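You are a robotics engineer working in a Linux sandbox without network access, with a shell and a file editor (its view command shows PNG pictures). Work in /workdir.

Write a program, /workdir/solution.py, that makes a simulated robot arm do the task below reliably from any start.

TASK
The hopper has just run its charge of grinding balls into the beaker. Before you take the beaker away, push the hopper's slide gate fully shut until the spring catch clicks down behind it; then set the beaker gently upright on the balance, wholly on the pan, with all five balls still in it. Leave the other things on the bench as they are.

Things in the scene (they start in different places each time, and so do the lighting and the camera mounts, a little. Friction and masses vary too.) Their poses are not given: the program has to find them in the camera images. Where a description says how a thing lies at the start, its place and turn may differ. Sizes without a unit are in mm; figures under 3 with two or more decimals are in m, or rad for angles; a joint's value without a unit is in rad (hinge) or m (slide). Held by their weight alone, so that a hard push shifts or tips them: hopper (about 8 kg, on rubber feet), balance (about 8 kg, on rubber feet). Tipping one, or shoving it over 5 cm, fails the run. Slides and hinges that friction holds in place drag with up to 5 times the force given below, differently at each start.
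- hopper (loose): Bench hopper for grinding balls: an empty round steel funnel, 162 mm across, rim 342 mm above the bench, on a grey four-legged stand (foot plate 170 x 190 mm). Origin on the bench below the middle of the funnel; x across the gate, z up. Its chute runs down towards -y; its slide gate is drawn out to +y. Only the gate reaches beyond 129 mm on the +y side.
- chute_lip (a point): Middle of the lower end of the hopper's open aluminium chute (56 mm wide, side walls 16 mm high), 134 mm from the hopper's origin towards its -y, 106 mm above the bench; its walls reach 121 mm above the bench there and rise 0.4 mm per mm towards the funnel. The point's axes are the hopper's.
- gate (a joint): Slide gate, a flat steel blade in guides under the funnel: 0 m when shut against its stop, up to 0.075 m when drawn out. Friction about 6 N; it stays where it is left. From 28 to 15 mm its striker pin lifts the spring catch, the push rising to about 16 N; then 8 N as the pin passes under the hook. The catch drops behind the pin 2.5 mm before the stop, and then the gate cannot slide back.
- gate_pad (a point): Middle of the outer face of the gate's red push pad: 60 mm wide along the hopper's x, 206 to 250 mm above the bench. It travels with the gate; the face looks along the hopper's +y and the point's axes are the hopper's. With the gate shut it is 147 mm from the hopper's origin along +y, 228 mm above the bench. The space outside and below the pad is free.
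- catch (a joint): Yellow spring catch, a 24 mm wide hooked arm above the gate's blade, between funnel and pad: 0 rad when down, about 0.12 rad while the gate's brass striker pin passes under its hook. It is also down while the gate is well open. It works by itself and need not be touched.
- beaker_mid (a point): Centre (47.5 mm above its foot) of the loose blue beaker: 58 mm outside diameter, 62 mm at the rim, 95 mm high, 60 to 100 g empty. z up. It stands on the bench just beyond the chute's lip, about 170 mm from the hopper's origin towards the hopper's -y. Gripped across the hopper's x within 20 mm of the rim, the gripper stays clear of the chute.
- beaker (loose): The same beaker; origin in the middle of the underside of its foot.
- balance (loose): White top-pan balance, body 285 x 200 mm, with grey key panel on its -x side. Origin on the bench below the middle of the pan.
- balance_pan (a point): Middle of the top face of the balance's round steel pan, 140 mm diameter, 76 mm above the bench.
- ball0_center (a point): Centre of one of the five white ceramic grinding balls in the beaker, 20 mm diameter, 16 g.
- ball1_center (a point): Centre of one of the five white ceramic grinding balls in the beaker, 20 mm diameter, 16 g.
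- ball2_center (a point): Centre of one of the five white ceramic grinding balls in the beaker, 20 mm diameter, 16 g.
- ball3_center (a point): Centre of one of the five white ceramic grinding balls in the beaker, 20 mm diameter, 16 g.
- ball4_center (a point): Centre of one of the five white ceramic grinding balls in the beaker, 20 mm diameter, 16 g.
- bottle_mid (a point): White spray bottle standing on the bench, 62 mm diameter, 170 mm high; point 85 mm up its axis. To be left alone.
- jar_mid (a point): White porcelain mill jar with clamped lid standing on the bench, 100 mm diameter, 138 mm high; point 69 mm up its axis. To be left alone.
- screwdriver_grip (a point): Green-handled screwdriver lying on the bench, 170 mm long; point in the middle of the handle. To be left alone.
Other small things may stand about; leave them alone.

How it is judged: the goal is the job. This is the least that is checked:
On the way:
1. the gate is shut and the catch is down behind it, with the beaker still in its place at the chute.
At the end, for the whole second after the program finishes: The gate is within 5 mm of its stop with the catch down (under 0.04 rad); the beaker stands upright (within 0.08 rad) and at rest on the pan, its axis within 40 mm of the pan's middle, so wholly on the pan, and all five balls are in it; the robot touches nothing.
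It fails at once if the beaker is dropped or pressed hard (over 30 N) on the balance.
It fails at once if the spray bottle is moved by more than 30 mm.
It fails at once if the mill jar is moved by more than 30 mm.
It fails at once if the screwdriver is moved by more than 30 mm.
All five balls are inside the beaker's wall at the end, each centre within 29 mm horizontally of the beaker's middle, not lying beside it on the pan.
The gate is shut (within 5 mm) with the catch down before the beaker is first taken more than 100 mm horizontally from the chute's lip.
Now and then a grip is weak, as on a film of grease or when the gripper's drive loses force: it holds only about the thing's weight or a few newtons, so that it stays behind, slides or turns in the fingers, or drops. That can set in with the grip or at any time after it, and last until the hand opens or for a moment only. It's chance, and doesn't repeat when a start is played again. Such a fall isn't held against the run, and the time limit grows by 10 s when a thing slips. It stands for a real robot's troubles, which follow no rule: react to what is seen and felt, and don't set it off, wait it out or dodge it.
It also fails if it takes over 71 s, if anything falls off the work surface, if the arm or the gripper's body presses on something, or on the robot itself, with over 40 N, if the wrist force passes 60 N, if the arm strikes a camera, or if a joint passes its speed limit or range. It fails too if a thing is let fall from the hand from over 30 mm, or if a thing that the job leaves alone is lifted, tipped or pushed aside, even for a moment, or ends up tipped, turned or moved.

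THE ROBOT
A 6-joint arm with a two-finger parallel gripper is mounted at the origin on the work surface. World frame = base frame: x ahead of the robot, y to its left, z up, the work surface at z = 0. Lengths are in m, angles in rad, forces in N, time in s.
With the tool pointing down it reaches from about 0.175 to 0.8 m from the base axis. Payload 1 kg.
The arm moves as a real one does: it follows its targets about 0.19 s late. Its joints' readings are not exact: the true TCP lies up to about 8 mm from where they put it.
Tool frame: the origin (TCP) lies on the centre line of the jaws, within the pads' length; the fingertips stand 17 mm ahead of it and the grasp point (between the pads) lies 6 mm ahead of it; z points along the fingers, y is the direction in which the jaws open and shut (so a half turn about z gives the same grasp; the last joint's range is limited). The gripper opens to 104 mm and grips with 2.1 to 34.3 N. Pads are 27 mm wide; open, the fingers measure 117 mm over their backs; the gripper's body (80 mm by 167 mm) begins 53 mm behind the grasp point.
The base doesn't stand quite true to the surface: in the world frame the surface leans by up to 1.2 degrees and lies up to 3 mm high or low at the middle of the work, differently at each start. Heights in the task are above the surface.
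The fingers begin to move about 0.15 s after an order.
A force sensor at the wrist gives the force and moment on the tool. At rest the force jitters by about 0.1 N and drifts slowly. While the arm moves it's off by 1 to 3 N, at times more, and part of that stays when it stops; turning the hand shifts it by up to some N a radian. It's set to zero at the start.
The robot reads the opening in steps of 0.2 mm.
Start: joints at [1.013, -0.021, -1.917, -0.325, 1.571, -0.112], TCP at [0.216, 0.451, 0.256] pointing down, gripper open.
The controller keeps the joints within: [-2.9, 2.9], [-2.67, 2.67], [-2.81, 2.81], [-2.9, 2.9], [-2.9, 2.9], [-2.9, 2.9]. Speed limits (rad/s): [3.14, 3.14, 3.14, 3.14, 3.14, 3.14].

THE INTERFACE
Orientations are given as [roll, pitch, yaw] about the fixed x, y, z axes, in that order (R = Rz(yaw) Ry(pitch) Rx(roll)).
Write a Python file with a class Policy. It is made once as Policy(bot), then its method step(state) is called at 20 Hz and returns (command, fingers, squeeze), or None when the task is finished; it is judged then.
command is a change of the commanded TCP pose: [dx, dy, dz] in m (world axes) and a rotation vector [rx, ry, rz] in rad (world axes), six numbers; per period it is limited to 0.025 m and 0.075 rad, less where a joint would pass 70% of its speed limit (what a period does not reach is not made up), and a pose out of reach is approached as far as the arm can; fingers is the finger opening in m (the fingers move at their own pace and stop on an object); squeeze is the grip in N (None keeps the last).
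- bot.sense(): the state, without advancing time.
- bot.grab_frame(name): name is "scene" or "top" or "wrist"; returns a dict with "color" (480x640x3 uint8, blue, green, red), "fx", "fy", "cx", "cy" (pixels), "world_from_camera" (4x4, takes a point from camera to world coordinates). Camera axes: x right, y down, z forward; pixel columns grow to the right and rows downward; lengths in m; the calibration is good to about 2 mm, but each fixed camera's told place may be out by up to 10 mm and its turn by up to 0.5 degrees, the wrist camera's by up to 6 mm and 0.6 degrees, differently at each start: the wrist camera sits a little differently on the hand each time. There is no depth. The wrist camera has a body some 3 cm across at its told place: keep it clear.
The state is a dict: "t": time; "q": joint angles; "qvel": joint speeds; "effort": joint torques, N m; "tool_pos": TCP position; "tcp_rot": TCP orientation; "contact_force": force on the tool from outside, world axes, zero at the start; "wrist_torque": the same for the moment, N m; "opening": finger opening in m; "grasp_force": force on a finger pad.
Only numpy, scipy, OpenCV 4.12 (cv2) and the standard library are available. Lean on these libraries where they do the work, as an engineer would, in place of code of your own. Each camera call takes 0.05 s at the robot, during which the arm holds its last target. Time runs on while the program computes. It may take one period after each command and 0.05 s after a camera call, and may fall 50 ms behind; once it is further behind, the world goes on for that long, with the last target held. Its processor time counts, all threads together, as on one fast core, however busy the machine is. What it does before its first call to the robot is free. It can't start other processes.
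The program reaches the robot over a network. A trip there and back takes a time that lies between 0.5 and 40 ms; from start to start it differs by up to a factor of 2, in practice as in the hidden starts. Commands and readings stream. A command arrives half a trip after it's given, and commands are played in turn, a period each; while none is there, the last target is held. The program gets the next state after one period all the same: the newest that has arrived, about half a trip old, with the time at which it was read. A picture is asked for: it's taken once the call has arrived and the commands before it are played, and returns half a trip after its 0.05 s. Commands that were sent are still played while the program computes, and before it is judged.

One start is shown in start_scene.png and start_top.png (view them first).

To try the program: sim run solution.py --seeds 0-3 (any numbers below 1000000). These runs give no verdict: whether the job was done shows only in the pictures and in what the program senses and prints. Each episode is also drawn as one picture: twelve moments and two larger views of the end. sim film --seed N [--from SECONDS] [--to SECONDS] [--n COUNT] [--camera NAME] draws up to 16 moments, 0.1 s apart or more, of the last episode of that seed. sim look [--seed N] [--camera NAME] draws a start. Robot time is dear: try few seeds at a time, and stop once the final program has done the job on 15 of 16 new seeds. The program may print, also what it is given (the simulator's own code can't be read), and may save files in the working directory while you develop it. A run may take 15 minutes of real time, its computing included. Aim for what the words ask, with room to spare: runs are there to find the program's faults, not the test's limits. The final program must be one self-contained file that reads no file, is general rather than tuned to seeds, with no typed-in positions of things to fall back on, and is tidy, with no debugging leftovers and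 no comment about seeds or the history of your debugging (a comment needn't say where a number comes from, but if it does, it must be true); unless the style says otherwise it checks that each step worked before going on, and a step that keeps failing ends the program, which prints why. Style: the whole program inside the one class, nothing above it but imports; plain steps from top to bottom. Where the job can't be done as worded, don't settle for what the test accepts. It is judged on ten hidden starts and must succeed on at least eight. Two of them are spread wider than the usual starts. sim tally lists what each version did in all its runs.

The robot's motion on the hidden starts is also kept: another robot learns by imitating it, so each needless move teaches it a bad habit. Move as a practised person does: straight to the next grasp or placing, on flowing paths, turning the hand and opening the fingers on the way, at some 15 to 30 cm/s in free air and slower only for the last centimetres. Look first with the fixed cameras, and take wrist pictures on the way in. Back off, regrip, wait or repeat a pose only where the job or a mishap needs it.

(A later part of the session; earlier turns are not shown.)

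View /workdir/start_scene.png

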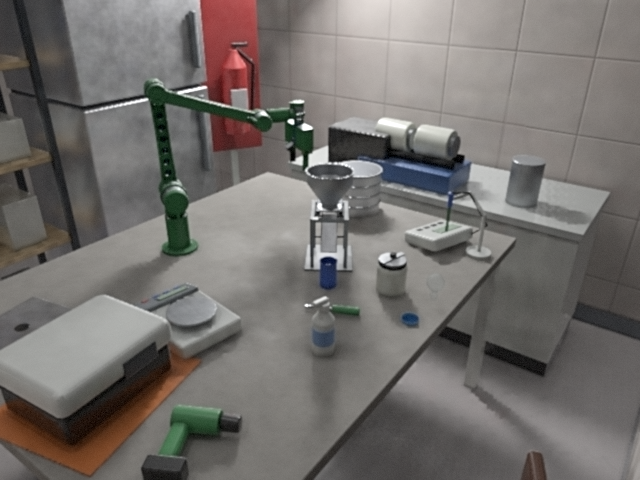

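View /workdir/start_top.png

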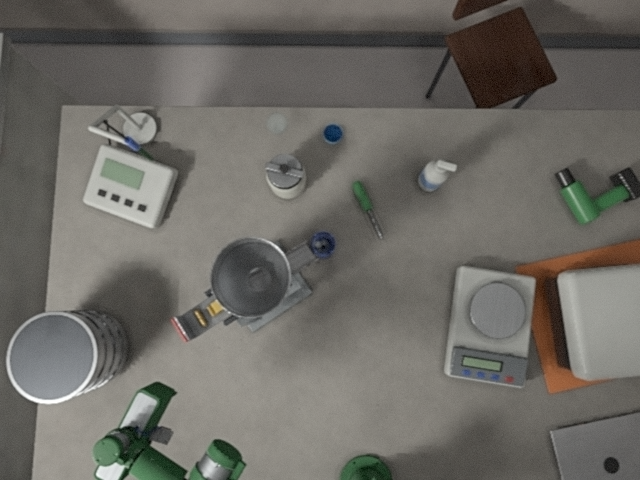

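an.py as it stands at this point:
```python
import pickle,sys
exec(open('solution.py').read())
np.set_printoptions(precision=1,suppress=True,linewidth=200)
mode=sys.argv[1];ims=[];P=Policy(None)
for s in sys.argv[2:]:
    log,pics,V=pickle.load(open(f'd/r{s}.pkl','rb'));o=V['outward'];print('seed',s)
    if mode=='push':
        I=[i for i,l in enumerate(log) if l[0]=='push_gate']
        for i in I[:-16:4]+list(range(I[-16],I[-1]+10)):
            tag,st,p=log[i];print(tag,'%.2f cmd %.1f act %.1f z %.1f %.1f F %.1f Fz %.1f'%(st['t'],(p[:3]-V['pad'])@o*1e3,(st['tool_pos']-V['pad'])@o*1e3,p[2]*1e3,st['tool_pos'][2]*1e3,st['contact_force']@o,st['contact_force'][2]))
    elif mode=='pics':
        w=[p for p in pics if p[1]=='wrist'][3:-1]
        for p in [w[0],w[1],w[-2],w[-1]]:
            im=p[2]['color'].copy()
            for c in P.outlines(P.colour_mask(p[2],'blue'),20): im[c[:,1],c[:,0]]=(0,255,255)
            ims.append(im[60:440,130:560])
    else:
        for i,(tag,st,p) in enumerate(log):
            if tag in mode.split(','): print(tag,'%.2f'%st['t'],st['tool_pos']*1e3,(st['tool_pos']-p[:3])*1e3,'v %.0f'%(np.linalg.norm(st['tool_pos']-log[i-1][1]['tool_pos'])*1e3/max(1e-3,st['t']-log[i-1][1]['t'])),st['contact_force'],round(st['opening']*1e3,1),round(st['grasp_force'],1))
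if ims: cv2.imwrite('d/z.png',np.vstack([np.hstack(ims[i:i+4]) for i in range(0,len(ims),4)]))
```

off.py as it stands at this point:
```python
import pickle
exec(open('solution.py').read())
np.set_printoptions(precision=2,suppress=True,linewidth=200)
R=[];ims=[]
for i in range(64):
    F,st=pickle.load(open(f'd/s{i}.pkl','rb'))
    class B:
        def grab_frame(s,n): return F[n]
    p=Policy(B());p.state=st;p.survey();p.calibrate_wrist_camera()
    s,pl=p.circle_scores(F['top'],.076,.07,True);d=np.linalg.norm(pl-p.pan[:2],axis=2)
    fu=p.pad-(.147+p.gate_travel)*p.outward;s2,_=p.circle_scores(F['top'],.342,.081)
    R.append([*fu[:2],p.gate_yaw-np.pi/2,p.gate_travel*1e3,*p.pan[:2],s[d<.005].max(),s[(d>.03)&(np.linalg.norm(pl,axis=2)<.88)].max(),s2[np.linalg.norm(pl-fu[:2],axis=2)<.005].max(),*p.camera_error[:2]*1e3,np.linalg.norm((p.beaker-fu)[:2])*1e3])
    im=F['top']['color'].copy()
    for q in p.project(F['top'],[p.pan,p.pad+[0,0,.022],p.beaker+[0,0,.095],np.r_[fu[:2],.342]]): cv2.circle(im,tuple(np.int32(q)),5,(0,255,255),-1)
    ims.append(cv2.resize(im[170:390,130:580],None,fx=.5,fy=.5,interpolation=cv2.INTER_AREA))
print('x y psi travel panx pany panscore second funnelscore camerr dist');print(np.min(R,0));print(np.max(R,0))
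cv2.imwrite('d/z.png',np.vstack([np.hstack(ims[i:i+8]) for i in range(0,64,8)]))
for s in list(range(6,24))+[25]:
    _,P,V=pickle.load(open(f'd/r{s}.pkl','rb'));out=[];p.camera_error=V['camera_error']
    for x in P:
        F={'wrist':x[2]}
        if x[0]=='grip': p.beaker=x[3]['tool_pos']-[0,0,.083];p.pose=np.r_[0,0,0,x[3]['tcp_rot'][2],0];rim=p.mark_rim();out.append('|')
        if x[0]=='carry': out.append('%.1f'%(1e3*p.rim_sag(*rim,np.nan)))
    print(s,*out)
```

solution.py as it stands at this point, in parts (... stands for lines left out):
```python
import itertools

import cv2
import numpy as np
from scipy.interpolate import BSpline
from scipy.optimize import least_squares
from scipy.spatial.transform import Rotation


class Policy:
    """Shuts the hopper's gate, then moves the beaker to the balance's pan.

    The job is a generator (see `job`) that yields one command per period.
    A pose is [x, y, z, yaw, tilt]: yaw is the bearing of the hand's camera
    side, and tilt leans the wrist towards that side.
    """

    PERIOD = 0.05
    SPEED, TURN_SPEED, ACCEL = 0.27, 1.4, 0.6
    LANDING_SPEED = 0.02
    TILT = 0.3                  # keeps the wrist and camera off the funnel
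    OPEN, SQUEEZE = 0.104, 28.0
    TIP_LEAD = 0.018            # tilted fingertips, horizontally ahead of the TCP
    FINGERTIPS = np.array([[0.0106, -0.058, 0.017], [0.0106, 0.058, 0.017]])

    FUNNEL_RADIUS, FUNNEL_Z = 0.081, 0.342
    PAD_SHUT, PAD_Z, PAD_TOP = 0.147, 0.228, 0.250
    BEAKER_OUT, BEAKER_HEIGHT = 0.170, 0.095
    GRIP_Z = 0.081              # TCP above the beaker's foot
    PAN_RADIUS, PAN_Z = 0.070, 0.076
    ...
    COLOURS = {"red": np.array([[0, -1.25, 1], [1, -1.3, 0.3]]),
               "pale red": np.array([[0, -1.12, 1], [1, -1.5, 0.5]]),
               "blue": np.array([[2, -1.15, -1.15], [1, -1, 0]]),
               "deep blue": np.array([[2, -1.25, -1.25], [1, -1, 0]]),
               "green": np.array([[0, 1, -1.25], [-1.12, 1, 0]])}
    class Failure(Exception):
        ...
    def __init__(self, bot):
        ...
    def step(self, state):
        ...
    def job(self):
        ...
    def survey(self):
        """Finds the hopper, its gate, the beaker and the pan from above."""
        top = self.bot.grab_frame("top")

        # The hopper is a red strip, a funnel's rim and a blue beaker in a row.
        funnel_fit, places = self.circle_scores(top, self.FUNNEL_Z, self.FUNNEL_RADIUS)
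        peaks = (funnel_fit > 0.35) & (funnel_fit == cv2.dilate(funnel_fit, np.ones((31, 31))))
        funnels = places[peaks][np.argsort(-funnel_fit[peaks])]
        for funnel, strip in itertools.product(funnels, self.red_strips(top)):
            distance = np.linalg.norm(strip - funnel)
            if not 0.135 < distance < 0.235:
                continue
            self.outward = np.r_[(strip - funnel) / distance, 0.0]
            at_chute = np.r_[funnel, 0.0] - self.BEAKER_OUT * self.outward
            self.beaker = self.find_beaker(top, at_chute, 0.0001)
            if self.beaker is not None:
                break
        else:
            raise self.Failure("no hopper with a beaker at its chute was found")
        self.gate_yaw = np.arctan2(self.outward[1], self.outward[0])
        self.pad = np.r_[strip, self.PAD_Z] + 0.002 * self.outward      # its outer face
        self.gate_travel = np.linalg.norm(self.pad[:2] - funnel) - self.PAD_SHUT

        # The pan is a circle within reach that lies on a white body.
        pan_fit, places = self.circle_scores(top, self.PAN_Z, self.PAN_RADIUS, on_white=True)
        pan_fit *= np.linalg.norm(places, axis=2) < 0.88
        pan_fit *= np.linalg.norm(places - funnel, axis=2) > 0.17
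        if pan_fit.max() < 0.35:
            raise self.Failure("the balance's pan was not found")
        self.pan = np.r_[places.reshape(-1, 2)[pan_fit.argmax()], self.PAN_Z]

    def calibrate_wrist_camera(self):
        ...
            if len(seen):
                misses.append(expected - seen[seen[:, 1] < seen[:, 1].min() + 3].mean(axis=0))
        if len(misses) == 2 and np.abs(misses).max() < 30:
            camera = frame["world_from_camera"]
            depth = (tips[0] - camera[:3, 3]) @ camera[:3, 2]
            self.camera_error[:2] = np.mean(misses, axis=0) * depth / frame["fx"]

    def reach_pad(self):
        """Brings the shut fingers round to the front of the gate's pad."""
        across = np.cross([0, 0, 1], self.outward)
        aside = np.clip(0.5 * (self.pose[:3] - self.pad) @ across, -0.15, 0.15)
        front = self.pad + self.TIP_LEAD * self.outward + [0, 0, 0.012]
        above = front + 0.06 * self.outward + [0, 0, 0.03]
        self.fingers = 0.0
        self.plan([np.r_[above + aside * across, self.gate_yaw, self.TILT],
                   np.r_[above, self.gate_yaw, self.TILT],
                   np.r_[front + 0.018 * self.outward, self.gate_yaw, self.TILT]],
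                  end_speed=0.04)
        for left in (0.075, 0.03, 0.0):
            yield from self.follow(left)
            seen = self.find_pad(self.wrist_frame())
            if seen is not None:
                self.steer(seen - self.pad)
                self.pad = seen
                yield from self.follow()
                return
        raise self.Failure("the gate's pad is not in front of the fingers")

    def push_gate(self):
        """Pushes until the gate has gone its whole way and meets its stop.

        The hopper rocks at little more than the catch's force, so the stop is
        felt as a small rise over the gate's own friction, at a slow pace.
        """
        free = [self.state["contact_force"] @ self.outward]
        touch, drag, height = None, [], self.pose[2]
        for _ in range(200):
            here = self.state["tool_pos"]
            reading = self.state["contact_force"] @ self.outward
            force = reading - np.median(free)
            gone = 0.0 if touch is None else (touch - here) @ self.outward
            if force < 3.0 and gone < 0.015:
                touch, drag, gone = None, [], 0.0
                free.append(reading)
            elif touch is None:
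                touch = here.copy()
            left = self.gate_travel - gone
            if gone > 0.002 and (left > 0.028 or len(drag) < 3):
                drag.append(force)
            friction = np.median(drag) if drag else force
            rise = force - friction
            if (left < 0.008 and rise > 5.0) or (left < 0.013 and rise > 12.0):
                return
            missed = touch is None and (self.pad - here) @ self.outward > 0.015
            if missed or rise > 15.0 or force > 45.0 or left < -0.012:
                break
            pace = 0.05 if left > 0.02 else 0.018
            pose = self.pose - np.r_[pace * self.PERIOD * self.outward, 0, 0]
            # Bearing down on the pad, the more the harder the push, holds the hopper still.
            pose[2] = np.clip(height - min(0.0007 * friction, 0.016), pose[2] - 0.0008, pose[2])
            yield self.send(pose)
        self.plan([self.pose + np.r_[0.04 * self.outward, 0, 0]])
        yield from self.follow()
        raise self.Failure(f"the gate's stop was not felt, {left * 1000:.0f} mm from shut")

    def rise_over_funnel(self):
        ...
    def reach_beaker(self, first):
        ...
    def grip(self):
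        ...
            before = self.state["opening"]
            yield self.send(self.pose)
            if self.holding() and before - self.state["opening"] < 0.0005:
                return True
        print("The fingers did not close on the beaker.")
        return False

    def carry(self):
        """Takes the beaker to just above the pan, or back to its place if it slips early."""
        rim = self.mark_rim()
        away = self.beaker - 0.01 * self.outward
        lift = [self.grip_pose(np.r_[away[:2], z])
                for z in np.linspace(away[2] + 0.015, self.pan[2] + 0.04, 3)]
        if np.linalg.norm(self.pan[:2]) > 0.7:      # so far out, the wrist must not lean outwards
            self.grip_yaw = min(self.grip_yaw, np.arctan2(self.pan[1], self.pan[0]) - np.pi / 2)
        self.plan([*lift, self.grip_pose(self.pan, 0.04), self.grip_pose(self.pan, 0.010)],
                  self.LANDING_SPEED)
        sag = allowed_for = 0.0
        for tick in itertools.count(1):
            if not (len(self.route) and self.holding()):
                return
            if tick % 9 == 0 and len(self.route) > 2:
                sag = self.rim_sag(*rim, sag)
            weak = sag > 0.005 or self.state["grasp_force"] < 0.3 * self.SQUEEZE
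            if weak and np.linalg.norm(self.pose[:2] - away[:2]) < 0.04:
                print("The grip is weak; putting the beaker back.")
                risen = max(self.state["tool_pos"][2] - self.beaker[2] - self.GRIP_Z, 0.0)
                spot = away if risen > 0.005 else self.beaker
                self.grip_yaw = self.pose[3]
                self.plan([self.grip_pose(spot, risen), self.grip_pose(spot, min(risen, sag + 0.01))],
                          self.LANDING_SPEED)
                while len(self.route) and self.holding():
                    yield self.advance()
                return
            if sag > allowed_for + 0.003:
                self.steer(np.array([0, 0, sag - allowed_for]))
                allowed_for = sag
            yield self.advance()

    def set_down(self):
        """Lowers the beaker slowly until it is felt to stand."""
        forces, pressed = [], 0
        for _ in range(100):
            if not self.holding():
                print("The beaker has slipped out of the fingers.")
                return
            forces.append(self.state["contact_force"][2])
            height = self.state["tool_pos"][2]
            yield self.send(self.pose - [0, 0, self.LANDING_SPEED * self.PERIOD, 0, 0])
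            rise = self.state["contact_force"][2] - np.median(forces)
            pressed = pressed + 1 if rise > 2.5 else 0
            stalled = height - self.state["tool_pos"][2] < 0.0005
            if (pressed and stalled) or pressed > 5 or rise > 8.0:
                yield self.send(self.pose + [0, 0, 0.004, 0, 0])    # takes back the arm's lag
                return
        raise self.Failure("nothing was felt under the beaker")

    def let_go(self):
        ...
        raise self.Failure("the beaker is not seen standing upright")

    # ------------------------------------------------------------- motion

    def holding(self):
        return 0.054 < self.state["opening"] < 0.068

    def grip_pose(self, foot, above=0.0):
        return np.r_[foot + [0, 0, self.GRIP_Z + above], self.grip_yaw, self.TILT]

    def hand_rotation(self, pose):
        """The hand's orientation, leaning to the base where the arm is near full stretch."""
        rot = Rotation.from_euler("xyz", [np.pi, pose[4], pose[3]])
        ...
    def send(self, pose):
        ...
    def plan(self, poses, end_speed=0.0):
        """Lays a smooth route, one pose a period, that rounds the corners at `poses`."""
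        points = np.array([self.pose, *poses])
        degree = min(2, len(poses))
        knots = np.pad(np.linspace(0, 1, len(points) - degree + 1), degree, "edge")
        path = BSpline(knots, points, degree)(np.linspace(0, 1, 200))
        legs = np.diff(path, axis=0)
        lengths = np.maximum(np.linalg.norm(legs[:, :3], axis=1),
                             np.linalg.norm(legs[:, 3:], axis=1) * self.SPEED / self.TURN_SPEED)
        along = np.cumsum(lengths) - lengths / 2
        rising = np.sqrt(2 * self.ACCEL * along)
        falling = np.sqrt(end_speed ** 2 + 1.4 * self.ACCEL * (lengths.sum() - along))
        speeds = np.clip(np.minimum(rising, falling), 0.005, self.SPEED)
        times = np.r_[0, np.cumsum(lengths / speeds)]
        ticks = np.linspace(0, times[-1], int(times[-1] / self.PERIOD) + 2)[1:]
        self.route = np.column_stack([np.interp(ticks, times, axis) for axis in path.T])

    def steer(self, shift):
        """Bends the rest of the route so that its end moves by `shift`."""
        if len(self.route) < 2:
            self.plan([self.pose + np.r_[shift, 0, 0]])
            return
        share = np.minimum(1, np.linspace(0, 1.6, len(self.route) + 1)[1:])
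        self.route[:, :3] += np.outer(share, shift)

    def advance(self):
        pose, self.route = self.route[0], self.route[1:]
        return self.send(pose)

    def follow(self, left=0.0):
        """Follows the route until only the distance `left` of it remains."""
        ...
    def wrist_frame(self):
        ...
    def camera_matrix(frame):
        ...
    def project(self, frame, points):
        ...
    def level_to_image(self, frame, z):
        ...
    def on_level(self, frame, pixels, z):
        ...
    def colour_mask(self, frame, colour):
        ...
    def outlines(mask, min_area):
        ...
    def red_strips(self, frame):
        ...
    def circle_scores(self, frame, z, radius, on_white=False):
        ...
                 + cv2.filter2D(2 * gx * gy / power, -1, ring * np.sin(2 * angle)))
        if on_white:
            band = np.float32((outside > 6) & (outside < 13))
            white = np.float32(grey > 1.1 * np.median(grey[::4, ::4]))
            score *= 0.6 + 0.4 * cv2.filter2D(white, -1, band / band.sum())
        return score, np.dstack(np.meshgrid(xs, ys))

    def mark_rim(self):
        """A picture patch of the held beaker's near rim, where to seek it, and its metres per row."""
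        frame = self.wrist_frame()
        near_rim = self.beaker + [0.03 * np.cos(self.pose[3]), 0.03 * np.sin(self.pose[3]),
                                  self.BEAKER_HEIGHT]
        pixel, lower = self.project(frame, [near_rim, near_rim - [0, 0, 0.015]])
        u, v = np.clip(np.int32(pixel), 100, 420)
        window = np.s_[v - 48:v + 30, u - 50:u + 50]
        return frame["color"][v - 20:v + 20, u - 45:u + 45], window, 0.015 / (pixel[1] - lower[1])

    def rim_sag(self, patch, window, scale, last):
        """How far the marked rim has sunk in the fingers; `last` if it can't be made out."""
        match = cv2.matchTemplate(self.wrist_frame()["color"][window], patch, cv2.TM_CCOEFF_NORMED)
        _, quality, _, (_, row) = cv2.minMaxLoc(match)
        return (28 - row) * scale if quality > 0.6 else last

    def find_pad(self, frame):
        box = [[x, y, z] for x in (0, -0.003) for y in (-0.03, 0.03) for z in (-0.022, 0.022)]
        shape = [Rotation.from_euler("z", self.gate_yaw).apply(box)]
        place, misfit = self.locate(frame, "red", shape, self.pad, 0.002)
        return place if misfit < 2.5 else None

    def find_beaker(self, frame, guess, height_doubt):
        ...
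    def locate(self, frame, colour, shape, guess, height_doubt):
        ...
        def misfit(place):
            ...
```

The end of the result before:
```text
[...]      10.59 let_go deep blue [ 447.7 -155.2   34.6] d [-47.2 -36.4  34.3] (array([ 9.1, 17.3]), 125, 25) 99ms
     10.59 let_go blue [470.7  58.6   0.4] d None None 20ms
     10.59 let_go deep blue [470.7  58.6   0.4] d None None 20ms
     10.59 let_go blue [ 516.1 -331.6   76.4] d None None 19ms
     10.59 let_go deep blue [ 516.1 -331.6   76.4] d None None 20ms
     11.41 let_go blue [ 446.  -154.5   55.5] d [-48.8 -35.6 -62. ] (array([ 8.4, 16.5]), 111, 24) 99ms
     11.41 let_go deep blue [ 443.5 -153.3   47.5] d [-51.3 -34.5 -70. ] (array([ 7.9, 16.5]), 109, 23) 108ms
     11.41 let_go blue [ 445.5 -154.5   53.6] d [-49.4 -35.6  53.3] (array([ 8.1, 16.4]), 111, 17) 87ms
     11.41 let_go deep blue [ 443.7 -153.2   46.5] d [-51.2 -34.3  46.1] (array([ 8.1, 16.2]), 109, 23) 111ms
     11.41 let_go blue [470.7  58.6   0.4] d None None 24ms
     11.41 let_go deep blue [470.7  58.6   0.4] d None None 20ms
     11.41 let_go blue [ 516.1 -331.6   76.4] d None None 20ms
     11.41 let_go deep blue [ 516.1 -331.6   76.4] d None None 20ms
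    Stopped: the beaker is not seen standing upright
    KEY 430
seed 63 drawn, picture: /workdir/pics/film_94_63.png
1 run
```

```bash
cd /workdir; python3 - <<'E'
import pickle
exec(open('solution.py').read())
p=Policy(None)
P=pickle.load(open('d/r24.pkl','rb'))[1]
a=[x[2]['color'] for x in P[2:5]];b=[np.dstack([p.colour_mask(x[2],c) for c in('pale red','green','red')]) for x in P[2:5]]
print(a[0][b[0][...,0]>0].mean(0),np.median(a[0][:280].reshape(-1,3),0))
Q=pickle.load(open('d/r31.pkl','rb'))[1];S=pickle.load(open('d/r63.pkl','rb'))[1]
cv2.imwrite('d/z.png',np.vstack([np.hstack(a),np.hstack(b),np.hstack([Q[-4][2]['color'],Q[-1][2]['color'],S[-1][2]['color']])]))
E
```

View /workdir/d/z.png

```text
[nan nan nan] [118. 123. 129.]
<stdin>:6: RuntimeWarning: Mean of empty slice.
numpy/_core/_methods.py:136: RuntimeWarning: invalid value encountered in divide
  ret = um.true_divide(
```

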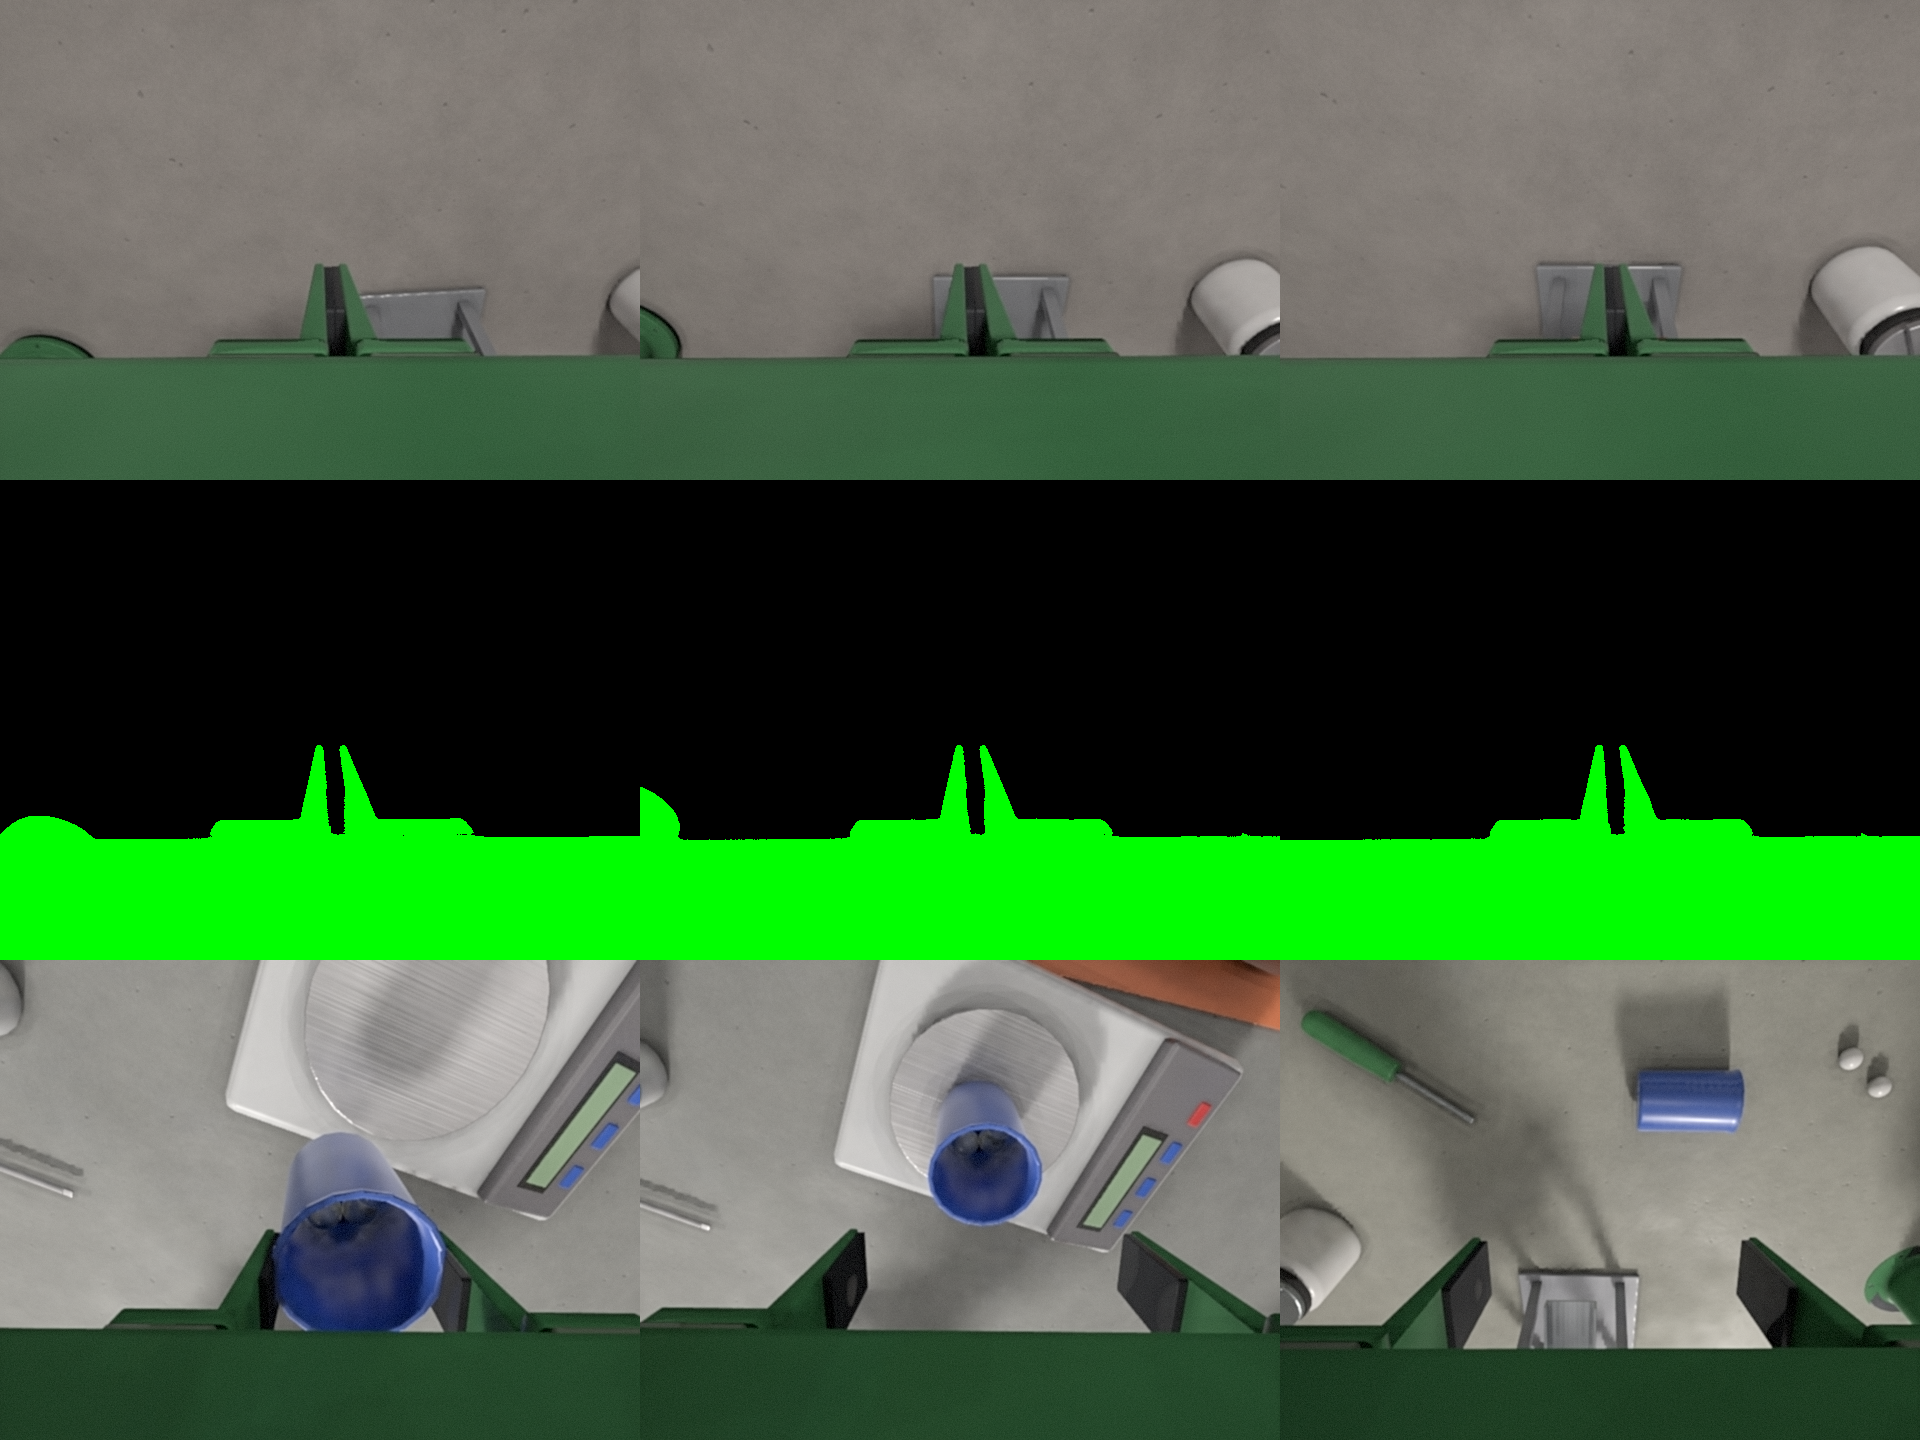

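```bash
cd /workdir; python3 an.py grip,carry,set_down 31 | awk '$2>12' | sed -n '1~2p' | cut -c1-120; python3 - <<'E'
import pickle,cv2,numpy as np
R=[]
for s in (31,18):
  Q=pickle.load(open(f'd/r{s}.pkl','rb'))[1];i=max(k for k,x in enumerate(Q) if x[0]=='grip')
  R.append(np.hstack([cv2.resize(x[2]['color'][140:420,220:480],None,fx=1.8,fy=1.8) for x in Q[i:i+4]]))
cv2.imwrite('d/z.png',np.vstack(R))
E
sim film --seed 31 --from 15.6 --to 17.1 --n 12 --camera wrist
```

View /workdir/d/z.png

```text
seed 31
grip 12.07 [522.1  56.6  83.4] [0.1 2.1 5. ] v 15 [-0.1 -2.3  0.1] 88.1 0.0
grip 12.18 [522.1  56.8  82.7] [0.1 2.2 4.3] v 7 [-1.4 -2.1  1.1] 61.0 3.0
carry 12.28 [522.3  56.8  82.7] [0.  2.8 3.3] v 1 [-1.7 -2.4  2.2] 59.4 27.0
carry 12.44 [522.4  56.8  82.7] [-1.2  5.8 -2.7] v 0 [-1.6 -2.6  2.6] 59.4 26.9
carry 12.54 [522.1  56.8  82.7] [ -3.1   9.4 -14.6] v 6 [ 0.6 -1.7  0.5] 59.4 27.0
carry 12.64 [520.1  55.   84.3] [ -5.9   9.5 -31.4] v 43 [-1.2 -2.  -2.6] 59.4 27.2
carry 12.74 [522.   52.1  94.8] [ -4.    6.7 -52. ] v 131 [-0.6 -1.3 -2.4] 59.4 27.2
carry 12.91 [524.4  47.9 119.8] [ -0.7   7.6 -58.4] v 138 [-1.1 -2.6 -2.9] 59.4 27.2
carry 13.01 [524.1  46.2 140.2] [  3.5  30.6 -46.6] v 241 [-1.  -2.7 -2.1] 59.4 27.2
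carry 13.11 [524.7  42.7 165.4] [  9.   53.1 -25.4] v 243 [ 0.1 -1.7 -0. ] 59.4 27.1
carry 13.21 [521.5  24.6 180. ] [ 10.6  61.2 -13.1] v 232 [-1.2 -1.6 -1.1] 58.2 25.8
carry 13.38 [514.3 -14.  190.6] [10.6 61.9 -5.5] v 247 [-0.9 -3.  -2.6] 58.2 24.9
carry 13.47 [510.3 -33.2 193.2] [11.4 68.9 -4.7] v 183 [ 0.1 -2.8 -2.5] 58.2 24.8
carry 13.57 [505.7 -59.7 195.6] [11.6 68.8 -3.6] v 296 [-0.3 -1.8 -1.4] 58.2 24.9
carry 13.68 [500.7 -87.1 197.9] [11.5 67.6 -2.3] v 277 [-0.2 -1.7 -2.3] 58.2 24.8
carry 13.78 [ 496.  -113.8  200.6] [12.8 73.7 -0.3] v 272 [ 1.3 -2.9 -2.2] 58.2 24.9
carry 13.94 [ 487.9 -154.6  202.5] [10.7 65.8  1.5] v 215 [-0.1 -1.8 -1.1] 58.2 24.9
carry 14.04 [ 485.  -175.6  203.2] [12.6 71.   3. ] v 239 [-0.9 -0.1 -1.3] 58.2 24.8
carry 14.14 [ 479.4 -204.5  203.2] [11.5 66.2  4.8] v 285 [ 0.  -2.1 -1.2] 58.2 24.9
carry 14.24 [ 474.6 -231.2  202.8] [10.4 59.4  7.9] v 267 [-0.9 -3.7 -1.2] 58.2 24.9
carry 14.41 [ 466.4 -270.8  199.7] [ 6.2 41.5 11.9] v 237 [-0.3 -2.1 -1.9] 58.2 24.8
carry 14.51 [ 464.  -285.9  197.4] [ 5.3 34.6 15.5] v 142 [-1.2 -2.4 -1.2] 58.2 24.9
carry 14.61 [ 462.3 -299.5  192.9] [ 4.1 23.7 16.4] v 153 [-1.1 -2.  -1.2] 58.2 24.8
set_down 14.71 [ 459.1 -312.2  187.3] [ 0.9 11.2 13.4] v 136 [ 0. -2. -2.] 58.2 24.9
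set_down 14.81 [ 457.6 -318.4  182.2] [-0.6  5.  10.3] v 59 [-1.  -2.3 -2.9] 58.2 24.8
set_down 14.91 [ 458.  -320.6  179.5] [-0.1  2.8  9.6] v 29 [-1.  -2.5 -1.7] 58.2 24.9
set_down 15.01 [ 459.  -321.   177.8] [0.9 2.4 9.9] v 21 [-0.6 -2.2 -1.1] 58.2 24.9
set_down 15.11 [ 460.  -319.3  175.3] [1.8 4.1 9.3] v 35 [ 0.2 -1.7 -1.3] 58.2 24.8
set_down 15.21 [ 459.2 -320.   172.8] [1.  3.4 8.8] v 28 [-0.6 -1.8 -2. ] 58.2 24.9
set_down 15.31 [ 458.7 -320.3  170.5] [0.6 3.1 8.6] v 23 [-0.2 -2.  -1.1] 58.2 24.9
set_down 15.41 [ 458.4 -320.7  168.4] [0.2 2.7 8.4] v 22 [-0.3 -2.2 -1.3] 58.2 24.9
set_down 15.51 [ 458.2 -320.8  166.3] [0.  2.5 8.4] v 21 [-0.1 -2.1 -1.7] 58.2 24.9
set_down 15.61 [ 458.1 -321.   164.2] [-0.1  2.4  8.3] v 21 [-0.6 -2.  -1.6] 58.2 24.9
set_down 15.71 [ 458.  -321.   162.2] [-0.1  2.4  8.3] v 20 [-0.4 -2.4 -1.2] 58.2 24.9
set_down 15.81 [ 458.  -321.   160.2] [-0.2  2.4  8.3] v 20 [-0.4 -2.7 -1.3] 58.2 24.9
set_down 15.91 [ 458.  -321.   158.2] [-0.2  2.4  8.3] v 20 [-0.9 -2.8 -1.8] 58.2 24.9
set_down 16.01 [ 458.3 -321.2  156.7] [0.1 2.2 8.7] v 12 [-1.2 -1.6  1.1] 58.2 24.8
picture: /workdir/pics/part_0_31.png
```

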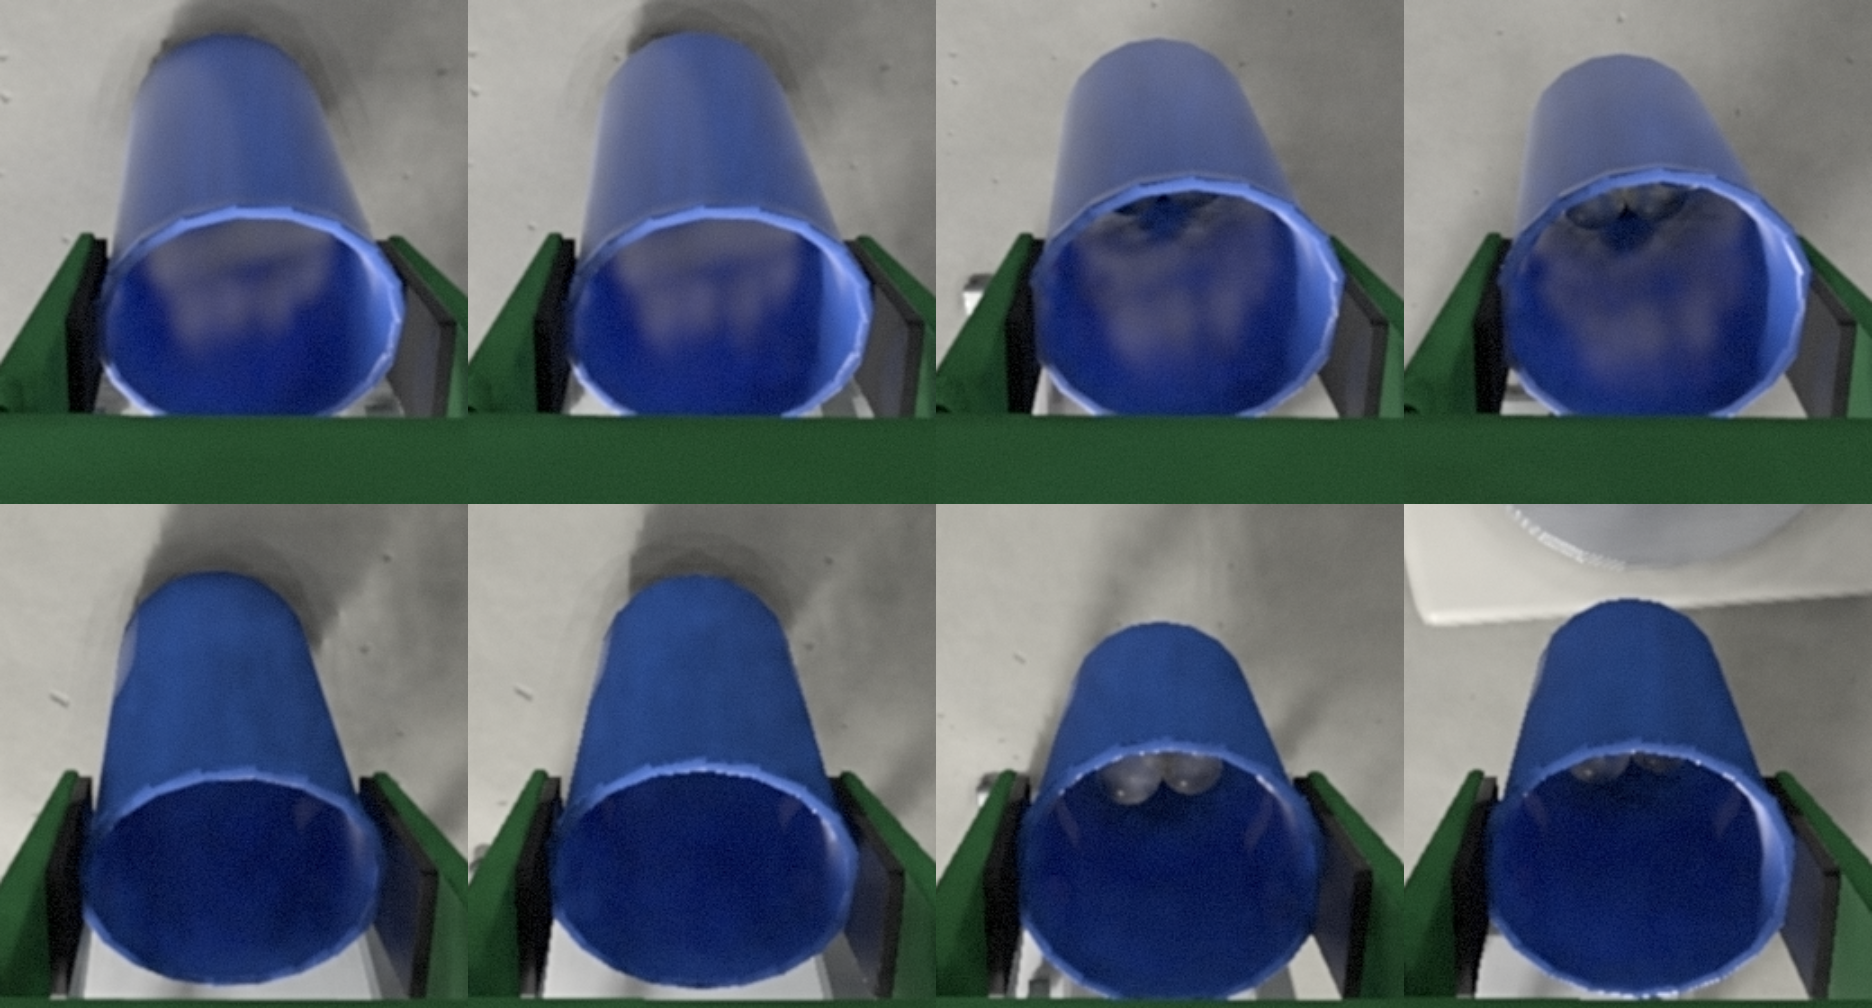

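View /workdir/pics/part_0_31.png

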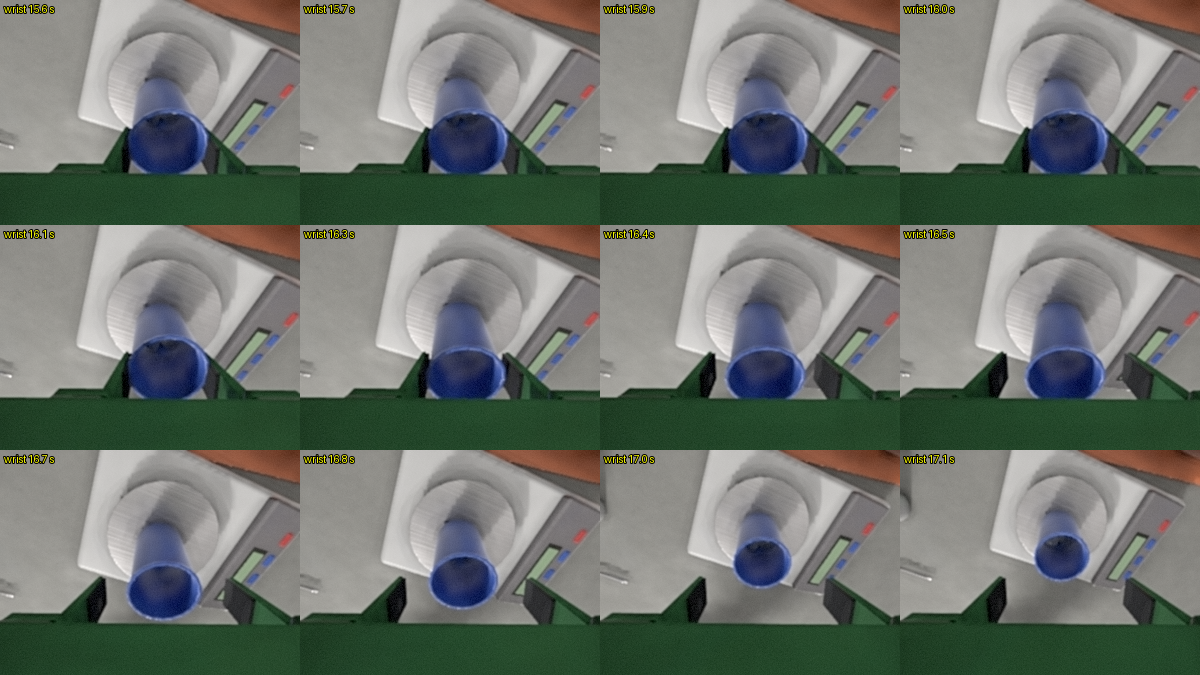

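```bash
cd /workdir; python3 - <<'E'
s=open('solution.py').read()
def cut(a,b,new):
    global s
    i=s.index(a);j=s.index(b,i);s=s[:i]+new+s[j:]
def rep(a,b):
    global s
    assert s.count(a)==1,a
    s=s.replace(a,b)
cut('    def reach_pad','    def push_gate','''    def reach_pad(self):
        """Swings down in front of the gate's pad, looking at it before the fingers shut."""
        across = np.cross([0, 0, 1], self.outward)
        aside = np.clip(0.5 * (self.pose[:3] - self.pad) @ across, -0.15, 0.15)
        front = self.pad + (self.TIP_LEAD + 0.02) * self.outward + [0, 0, 0.012]
        lookout = front + 0.018 * self.outward + [0, 0, 0.07]
        self.plan([np.r_[point, self.gate_yaw, self.TILT]
                   for point in (lookout + aside * across + 0.01 * self.outward, lookout, front)],
                  end_speed=0.04)
        for left in (0.05, 0.03):
            yield from self.follow(left)
            seen = self.find_pad(self.wrist_frame())
            if seen is not None:
                self.steer(seen - self.pad)
                self.pad = seen
                break
        else:
            print("The wrist camera did not see the pad; aiming by the top camera.")
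        self.fingers = 0.0
        yield from self.follow()

''')
rep('''            pace = 0.05 if left > 0.02 else 0.018
''','''            pace = 0.05 if left > 0.02 and self.state["opening"] < 0.05 else 0.018
''')
cut('    def carry','    def set_down','''    def carry(self):
        """Takes the beaker to just above the pan, or back to its place if it slips at once."""
        marks = self.mark_beaker()
        away = self.beaker - 0.01 * self.outward
        span = np.linalg.norm((self.pan - away)[:2])
        ahead = np.r_[(self.pan - away)[:2] / span, 0.0]
        run = max(span - 0.26, 0.0) * ahead         # the stretch that is clear of the balance
        climb = np.array([0, 0, self.pan[2] + 0.04 - away[2]])
        lift = [self.grip_pose(away + offset) for offset in
                (0.13 * climb, 0.5 * climb + 0.4 * run, climb + run, climb + run + min(0.08, span / 2) * ahead)]
        if np.linalg.norm(self.pan[:2]) > 0.7:      # so far out, the wrist must not lean outwards
            self.grip_yaw = min(self.grip_yaw, np.arctan2(self.pan[1], self.pan[0]) - np.pi / 2)
        self.plan([*lift, self.grip_pose(self.pan, 0.04), self.grip_pose(self.pan, 0.008)],
                  self.LANDING_SPEED)

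        # Lift off, and see that the beaker comes along.
        lifted = self.beaker[2] + self.GRIP_Z + 0.014
        while len(self.route) and self.state["tool_pos"][2] < lifted and self.firm():
            yield self.advance()
        slide, turn = self.slip(marks)
        if not self.firm() or slide > 0.005 or abs(turn) > 0.1:
            print("The grip is weak; putting the beaker back.")
            risen = max(self.state["tool_pos"][2] - self.beaker[2] - self.GRIP_Z, 0.0)
            spot = away if risen > 0.005 else self.beaker
            self.grip_yaw = self.pose[3]
            self.plan([self.grip_pose(spot, risen), self.grip_pose(spot, min(risen, 0.015))],
                      self.LANDING_SPEED)
        else:
            # Near the pan, make up for any later slip, so that the beaker lands level.
            while len(self.route) > 13 and self.holding():
                yield self.advance()
            slide, turn = self.slip(marks)
            if self.holding() and (slide > 0.003 or abs(turn) > 0.05):
                print(f"The beaker slid {slide * 1000:.0f} mm and turned {turn:.2f} rad in the fingers.")
                self.steer([0, 0, max(slide, 0.0)], -np.clip(turn, -0.3, 0.3))
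        while len(self.route) and self.holding():
            yield self.advance()

''')
rep('''    def grip_pose(self''','''    def firm(self):
        return self.holding() and self.state["grasp_force"] > 0.3 * self.SQUEEZE

    def grip_pose(self''')
cut('        along = np.cumsum','        times = ','''        along = np.cumsum(lengths) - lengths / 2
        bend = np.linalg.norm(np.gradient(legs[:, :3] / lengths[:, None], axis=0), axis=1) / lengths
        # Squared speeds allowed in the bends and at both ends, and ramps between them.
        caps = np.r_[0, 1.6 * self.ACCEL / np.clip(bend, 1, 400), end_speed ** 2]
        ramps = 1.6 * self.ACCEL * np.abs(along[:, None] - np.r_[0, along, lengths.sum()])
        speeds = np.clip(np.sqrt((caps + ramps).min(axis=1)), 0.005, self.SPEED)
''')
s=s.replace('caps = np.r_[0, 1.6 * self.ACCEL /','caps = np.r_[0, self.BEND_ACCEL /').replace('ramps = 1.6 *','ramps = 2 *')
rep('''    SPEED, TURN_SPEED, ACCEL = 0.27, 1.4, 0.6
    LANDING_SPEED = 0.02
''','''    SPEED, TURN_SPEED, LANDING_SPEED = 0.27, 1.4, 0.02
    ACCEL, BEND_ACCEL = 0.55, 0.9
''')
rep('* self.SPEED / self.TURN_SPEED)\n','* self.SPEED / self.TURN_SPEED) + 1e-9\n')
cut('    def steer','    def advance','''    def steer(self, shift, tilt=0.0):
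        """Bends the rest of the route so that its end moves by `shift` and `tilt`."""
        change = np.r_[shift, 0.0, tilt]
        if len(self.route) < 3:
            self.plan([np.vstack([self.pose, self.route])[-1] + change])
        else:
            share = np.minimum(1, np.linspace(0, 1.4, len(self.route) + 1)[1:])
            self.route = self.route + np.outer(share, change)

''')
cut('    def mark_rim','    def find_pad','''    def mark_beaker(self):
        """Notes how the near rim and the near foot of the beaker just gripped look."""
        frame = self.wrist_frame()
        near = np.array([np.cos(self.pose[3]), np.sin(self.pose[3]), 0.0])
        points = self.beaker + 0.03 * near + [[0, 0, self.BEAKER_HEIGHT], [0, 0, 0]]
        pivot = self.state["tool_pos"]
        swing = Rotation.from_rotvec(0.15 * np.cross([0, 0, 1], near))
        pixels, slid, turned = (self.project(frame, moved) for moved in
                                (points, points - [0, 0, 0.01], pivot + swing.apply(points - pivot)))
        rows_per_slip = np.c_[(slid - pixels)[:, 1] / 0.01, (turned - pixels)[:, 1] / 0.15]
        return frame["color"], np.clip(np.int32(pixels), 60, 420), rows_per_slip

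    def slip(self, marks):
        """How far the beaker has slid down and turned in the fingers since it was marked."""
        before, ((u, v), (foot_u, foot_v)), rows_per_slip = marks
        now = self.wrist_frame()["color"]

        def foot_row(image):
            band = image[foot_v - 45:foot_v + 55, foot_u - 10:foot_u + 10].mean(axis=1) + 8
            return gaussian_filter1d(band[:, 0] / band.sum(axis=1), 1.5, order=1).argmax()

        foot = foot_row(now) - foot_row(before)
        match = cv2.matchTemplate(now[v - 48:v + 38, u - 50:u + 50],
                                  before[v - 20:v + 20, u - 45:u + 45], cv2.TM_CCOEFF_NORMED)
        _, quality, _, (_, row) = cv2.minMaxLoc(match)
        if quality < 0.6:       # glare hides the rim; the foot alone still shows a turn
            return 0.0, foot / rows_per_slip[1, 1]
        return np.linalg.solve(rows_per_slip, [row - 28, foot])

''')
rep('from scipy.optimize','from scipy.ndimage import gaussian_filter1d\nfrom scipy.optimize')
rep('funnel_fit > 0.35','funnel_fit > 0.3')
cut('        # The pan is a circle','        self.pan = ','''        # The pan is a circle on a white body, the likelier for a red key at the right distance.
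        pan_fit, places = self.circle_scores(top, self.PAN_Z, self.PAN_RADIUS, on_white=True)
        pan_fit *= np.linalg.norm(places, axis=2) < 0.88
        pan_fit *= np.linalg.norm(places - funnel, axis=2) > 0.25
        pans, scores = places[pan_fit > 0.25], pan_fit[pan_fit > 0.25]
        keys = [self.on_level(top, outline, self.PAN_Z).mean(axis=0)
                for outline in self.outlines(self.colour_mask(top, "pale red"), 8) if len(outline) < 50]
        gaps = np.linalg.norm(pans[:, None] - np.reshape(keys, (-1, 2)), axis=2)
        scores += 0.15 * ((gaps > 0.13) & (gaps < 0.20)).any(axis=1)
        if scores.max(initial=0) < 0.42:
            raise self.Failure("the balance's pan was not found")
''')
rep('places.reshape(-1, 2)[pan_fit.argmax()]','pans[scores.argmax()]')
open('solution.py','w').write(s)
s=open('wrap.py').read()
cut('    def rim_sag','    def step','''    def slip(s,*a):
        r=Base.slip(s,*a); print(' %.2f slip %.1f %.2f'%(s.state['t'],r[0]*1e3,r[1]))
        return r
''')
open('wrap.py','w').write(s)
s=open('off.py').read()
rep('p.mark_rim()','p.mark_beaker()');rep("if x[0]=='grip': ","if x[0]=='grip': p.state=x[3];");rep("'%.1f'%(1e3*p.rim_sag(*rim,np.nan))","'%.1f/%.2f'%tuple(np.array(p.slip(rim))*[1e3,1])");rep('+[25]','+[25,31]')
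open('off.py','w').write(s)
E
python3 off.py; python3 kin.py
```

```text
x y psi travel panx pany panscore second funnelscore camerr dist
[  0.42   0.02  -0.47  40.18   0.37  -0.36   0.46   0.27   0.52  -5.25  -3.5  162.75]
[  0.63   0.27   0.42  66.96   0.65  -0.17   0.8    0.41   0.82   4.61   7.22 178.28]
6 | 0.3/-0.01 -0.3/0.01 -0.3/0.01
7 | -0.0/0.00 -0.0/0.00 -0.3/0.01
8 | 0.3/-0.01 -0.0/0.00 0.0/0.00 0.0/-0.01
9 | 1.1/-0.00 0.0/0.10 2.4/0.06
10 | 0.4/0.00 -0.0/0.00 0.0/0.01
11 | 0.3/-0.01 -0.0/0.00 0.1/0.01
12 | -0.0/0.00 0.3/-0.01 -0.4/0.02
13 | -0.0/0.00 -0.4/0.02 -0.1/0.01 -0.3/0.01
14 | 3.3/-0.01 3.0/0.00 3.0/0.00
15 | -0.0/0.00 -0.3/0.01 -0.3/0.01
16 | 4.9/0.05 | -0.0/0.00 -0.5/0.01 -0.5/0.01 0.1/0.01
17 | 0.3/-0.01 -0.0/0.00 -0.0/0.00
18 | | 0.8/0.03 -2.2/0.21 1.0/0.14
19 | -0.3/0.01 -0.3/0.01 -0.3/0.01
20 | -0.0/0.00 0.1/-0.01 -0.2/-0.01
21 | 5.8/0.03 | -0.0/0.00 0.0/0.00 0.0/0.01
22 | -0.0/0.00 -0.3/0.01 -0.3/0.01
23 | 0.3/-0.01 0.3/-0.01 0.5/-0.01
25 | -0.0/0.00 0.1/0.01 -0.5/0.01
31 | -0.0/0.00 | -0.0/0.00 5.6/0.06 4.9/0.12 0.0/0.11
0.4 -0.03 -0.6 padr 0.54 stretch 0.554 clear 0.032 padclear 0.038 [0.822 0.761 0.86  1.218 0.31  1.063] [2.58  1.494]
0.4 -0.03 0 padr 0.44 stretch 0.501 clear 0.032 padclear 0.038 [0.704 0.463 0.72  0.881 0.353 0.924] [2.184 1.106]
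0.4 -0.03 0.65 padr 0.31 stretch 0.566 clear 0.009 padclear 0.038 [0.794 0.73  0.916 0.984 0.431 1.502] [2.42  1.724]
0.4 0.3 -0.6 padr 0.70 stretch 0.657 clear 0.032 padclear 0.038 [0.418 1.323 1.88  1.665 0.269 1.277] [2.744 2.585]
0.4 0.3 0 padr 0.65 stretch 0.655 clear 0.032 padclear 0.038 [0.647 0.926 1.625 1.161 0.313 1.115] [2.42 1.76]
0.4 0.3 0.65 padr 0.54 stretch 0.554 clear 0.032 padclear 0.035 [0.561 0.406 0.749 0.878 0.418 1.196] [1.952 1.142]
0.53 -0.03 -0.6 padr 0.66 stretch 0.655 clear 0.032 padclear 0.038 [0.607 0.675 0.943 1.105 0.318 1.102] [2.267 1.68 ]
0.53 -0.03 0 padr 0.56 stretch 0.582 clear 0.032 padclear 0.038 [0.541 0.594 0.763 0.885 0.326 1.005] [1.896 1.209]
0.53 -0.03 0.65 padr 0.43 stretch 0.656 clear 0.018 padclear 0.038 [0.572 0.803 1.14  1.168 0.362 1.403] [2.201 1.879]
0.53 0.3 -0.6 padr 0.80 stretch 0.693 clear 0.011 padclear 0.038 [0.377 0.969 1.719 1.286 0.288 1.337] [2.385 2.467]
0.53 0.3 0 padr 0.73 stretch 0.657 clear 0.032 padclear 0.038 [0.522 0.917 1.611 1.072 0.322 1.115] [2.02  1.714]
0.53 0.3 0.65 padr 0.62 stretch 0.651 clear 0.032 padclear 0.038 [0.489 0.461 0.9   0.946 0.483 1.403] [1.891 1.333]
0.66 -0.03 -0.6 padr 0.79 stretch 0.663 clear 0.032 padclear 0.038 [0.49  0.713 1.225 1.08  0.323 1.132] [1.893 1.793]
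0.66 -0.03 0 padr 0.68 stretch 0.656 clear 0.032 padclear 0.038 [0.501 0.695 1.018 0.952 0.336 1.063] [1.895 1.276]
0.66 -0.03 0.65 padr 0.55 stretch 0.699 clear 0.026 padclear 0.038 [0.482 1.462 2.485 2.469 0.298 1.237] [1.898 1.965]
0.66 0.3 -0.6 padr 0.91 stretch 0.790 clear 0.008 padclear 0.038 [0.336 2.645 5.192 2.672 0.3   1.232] [1.987 2.403]
0.66 0.3 0 padr 0.83 stretch 0.681 clear 0.032 padclear 0.038 [0.434 0.907 1.587 1.069 0.326 1.126] [1.887 1.686]
0.66 0.3 0.65 padr 0.71 stretch 0.681 clear 0.032 padclear 0.038 [0.421 1.219 2.006 2.191 0.468 1.583] [1.89  1.481]
```

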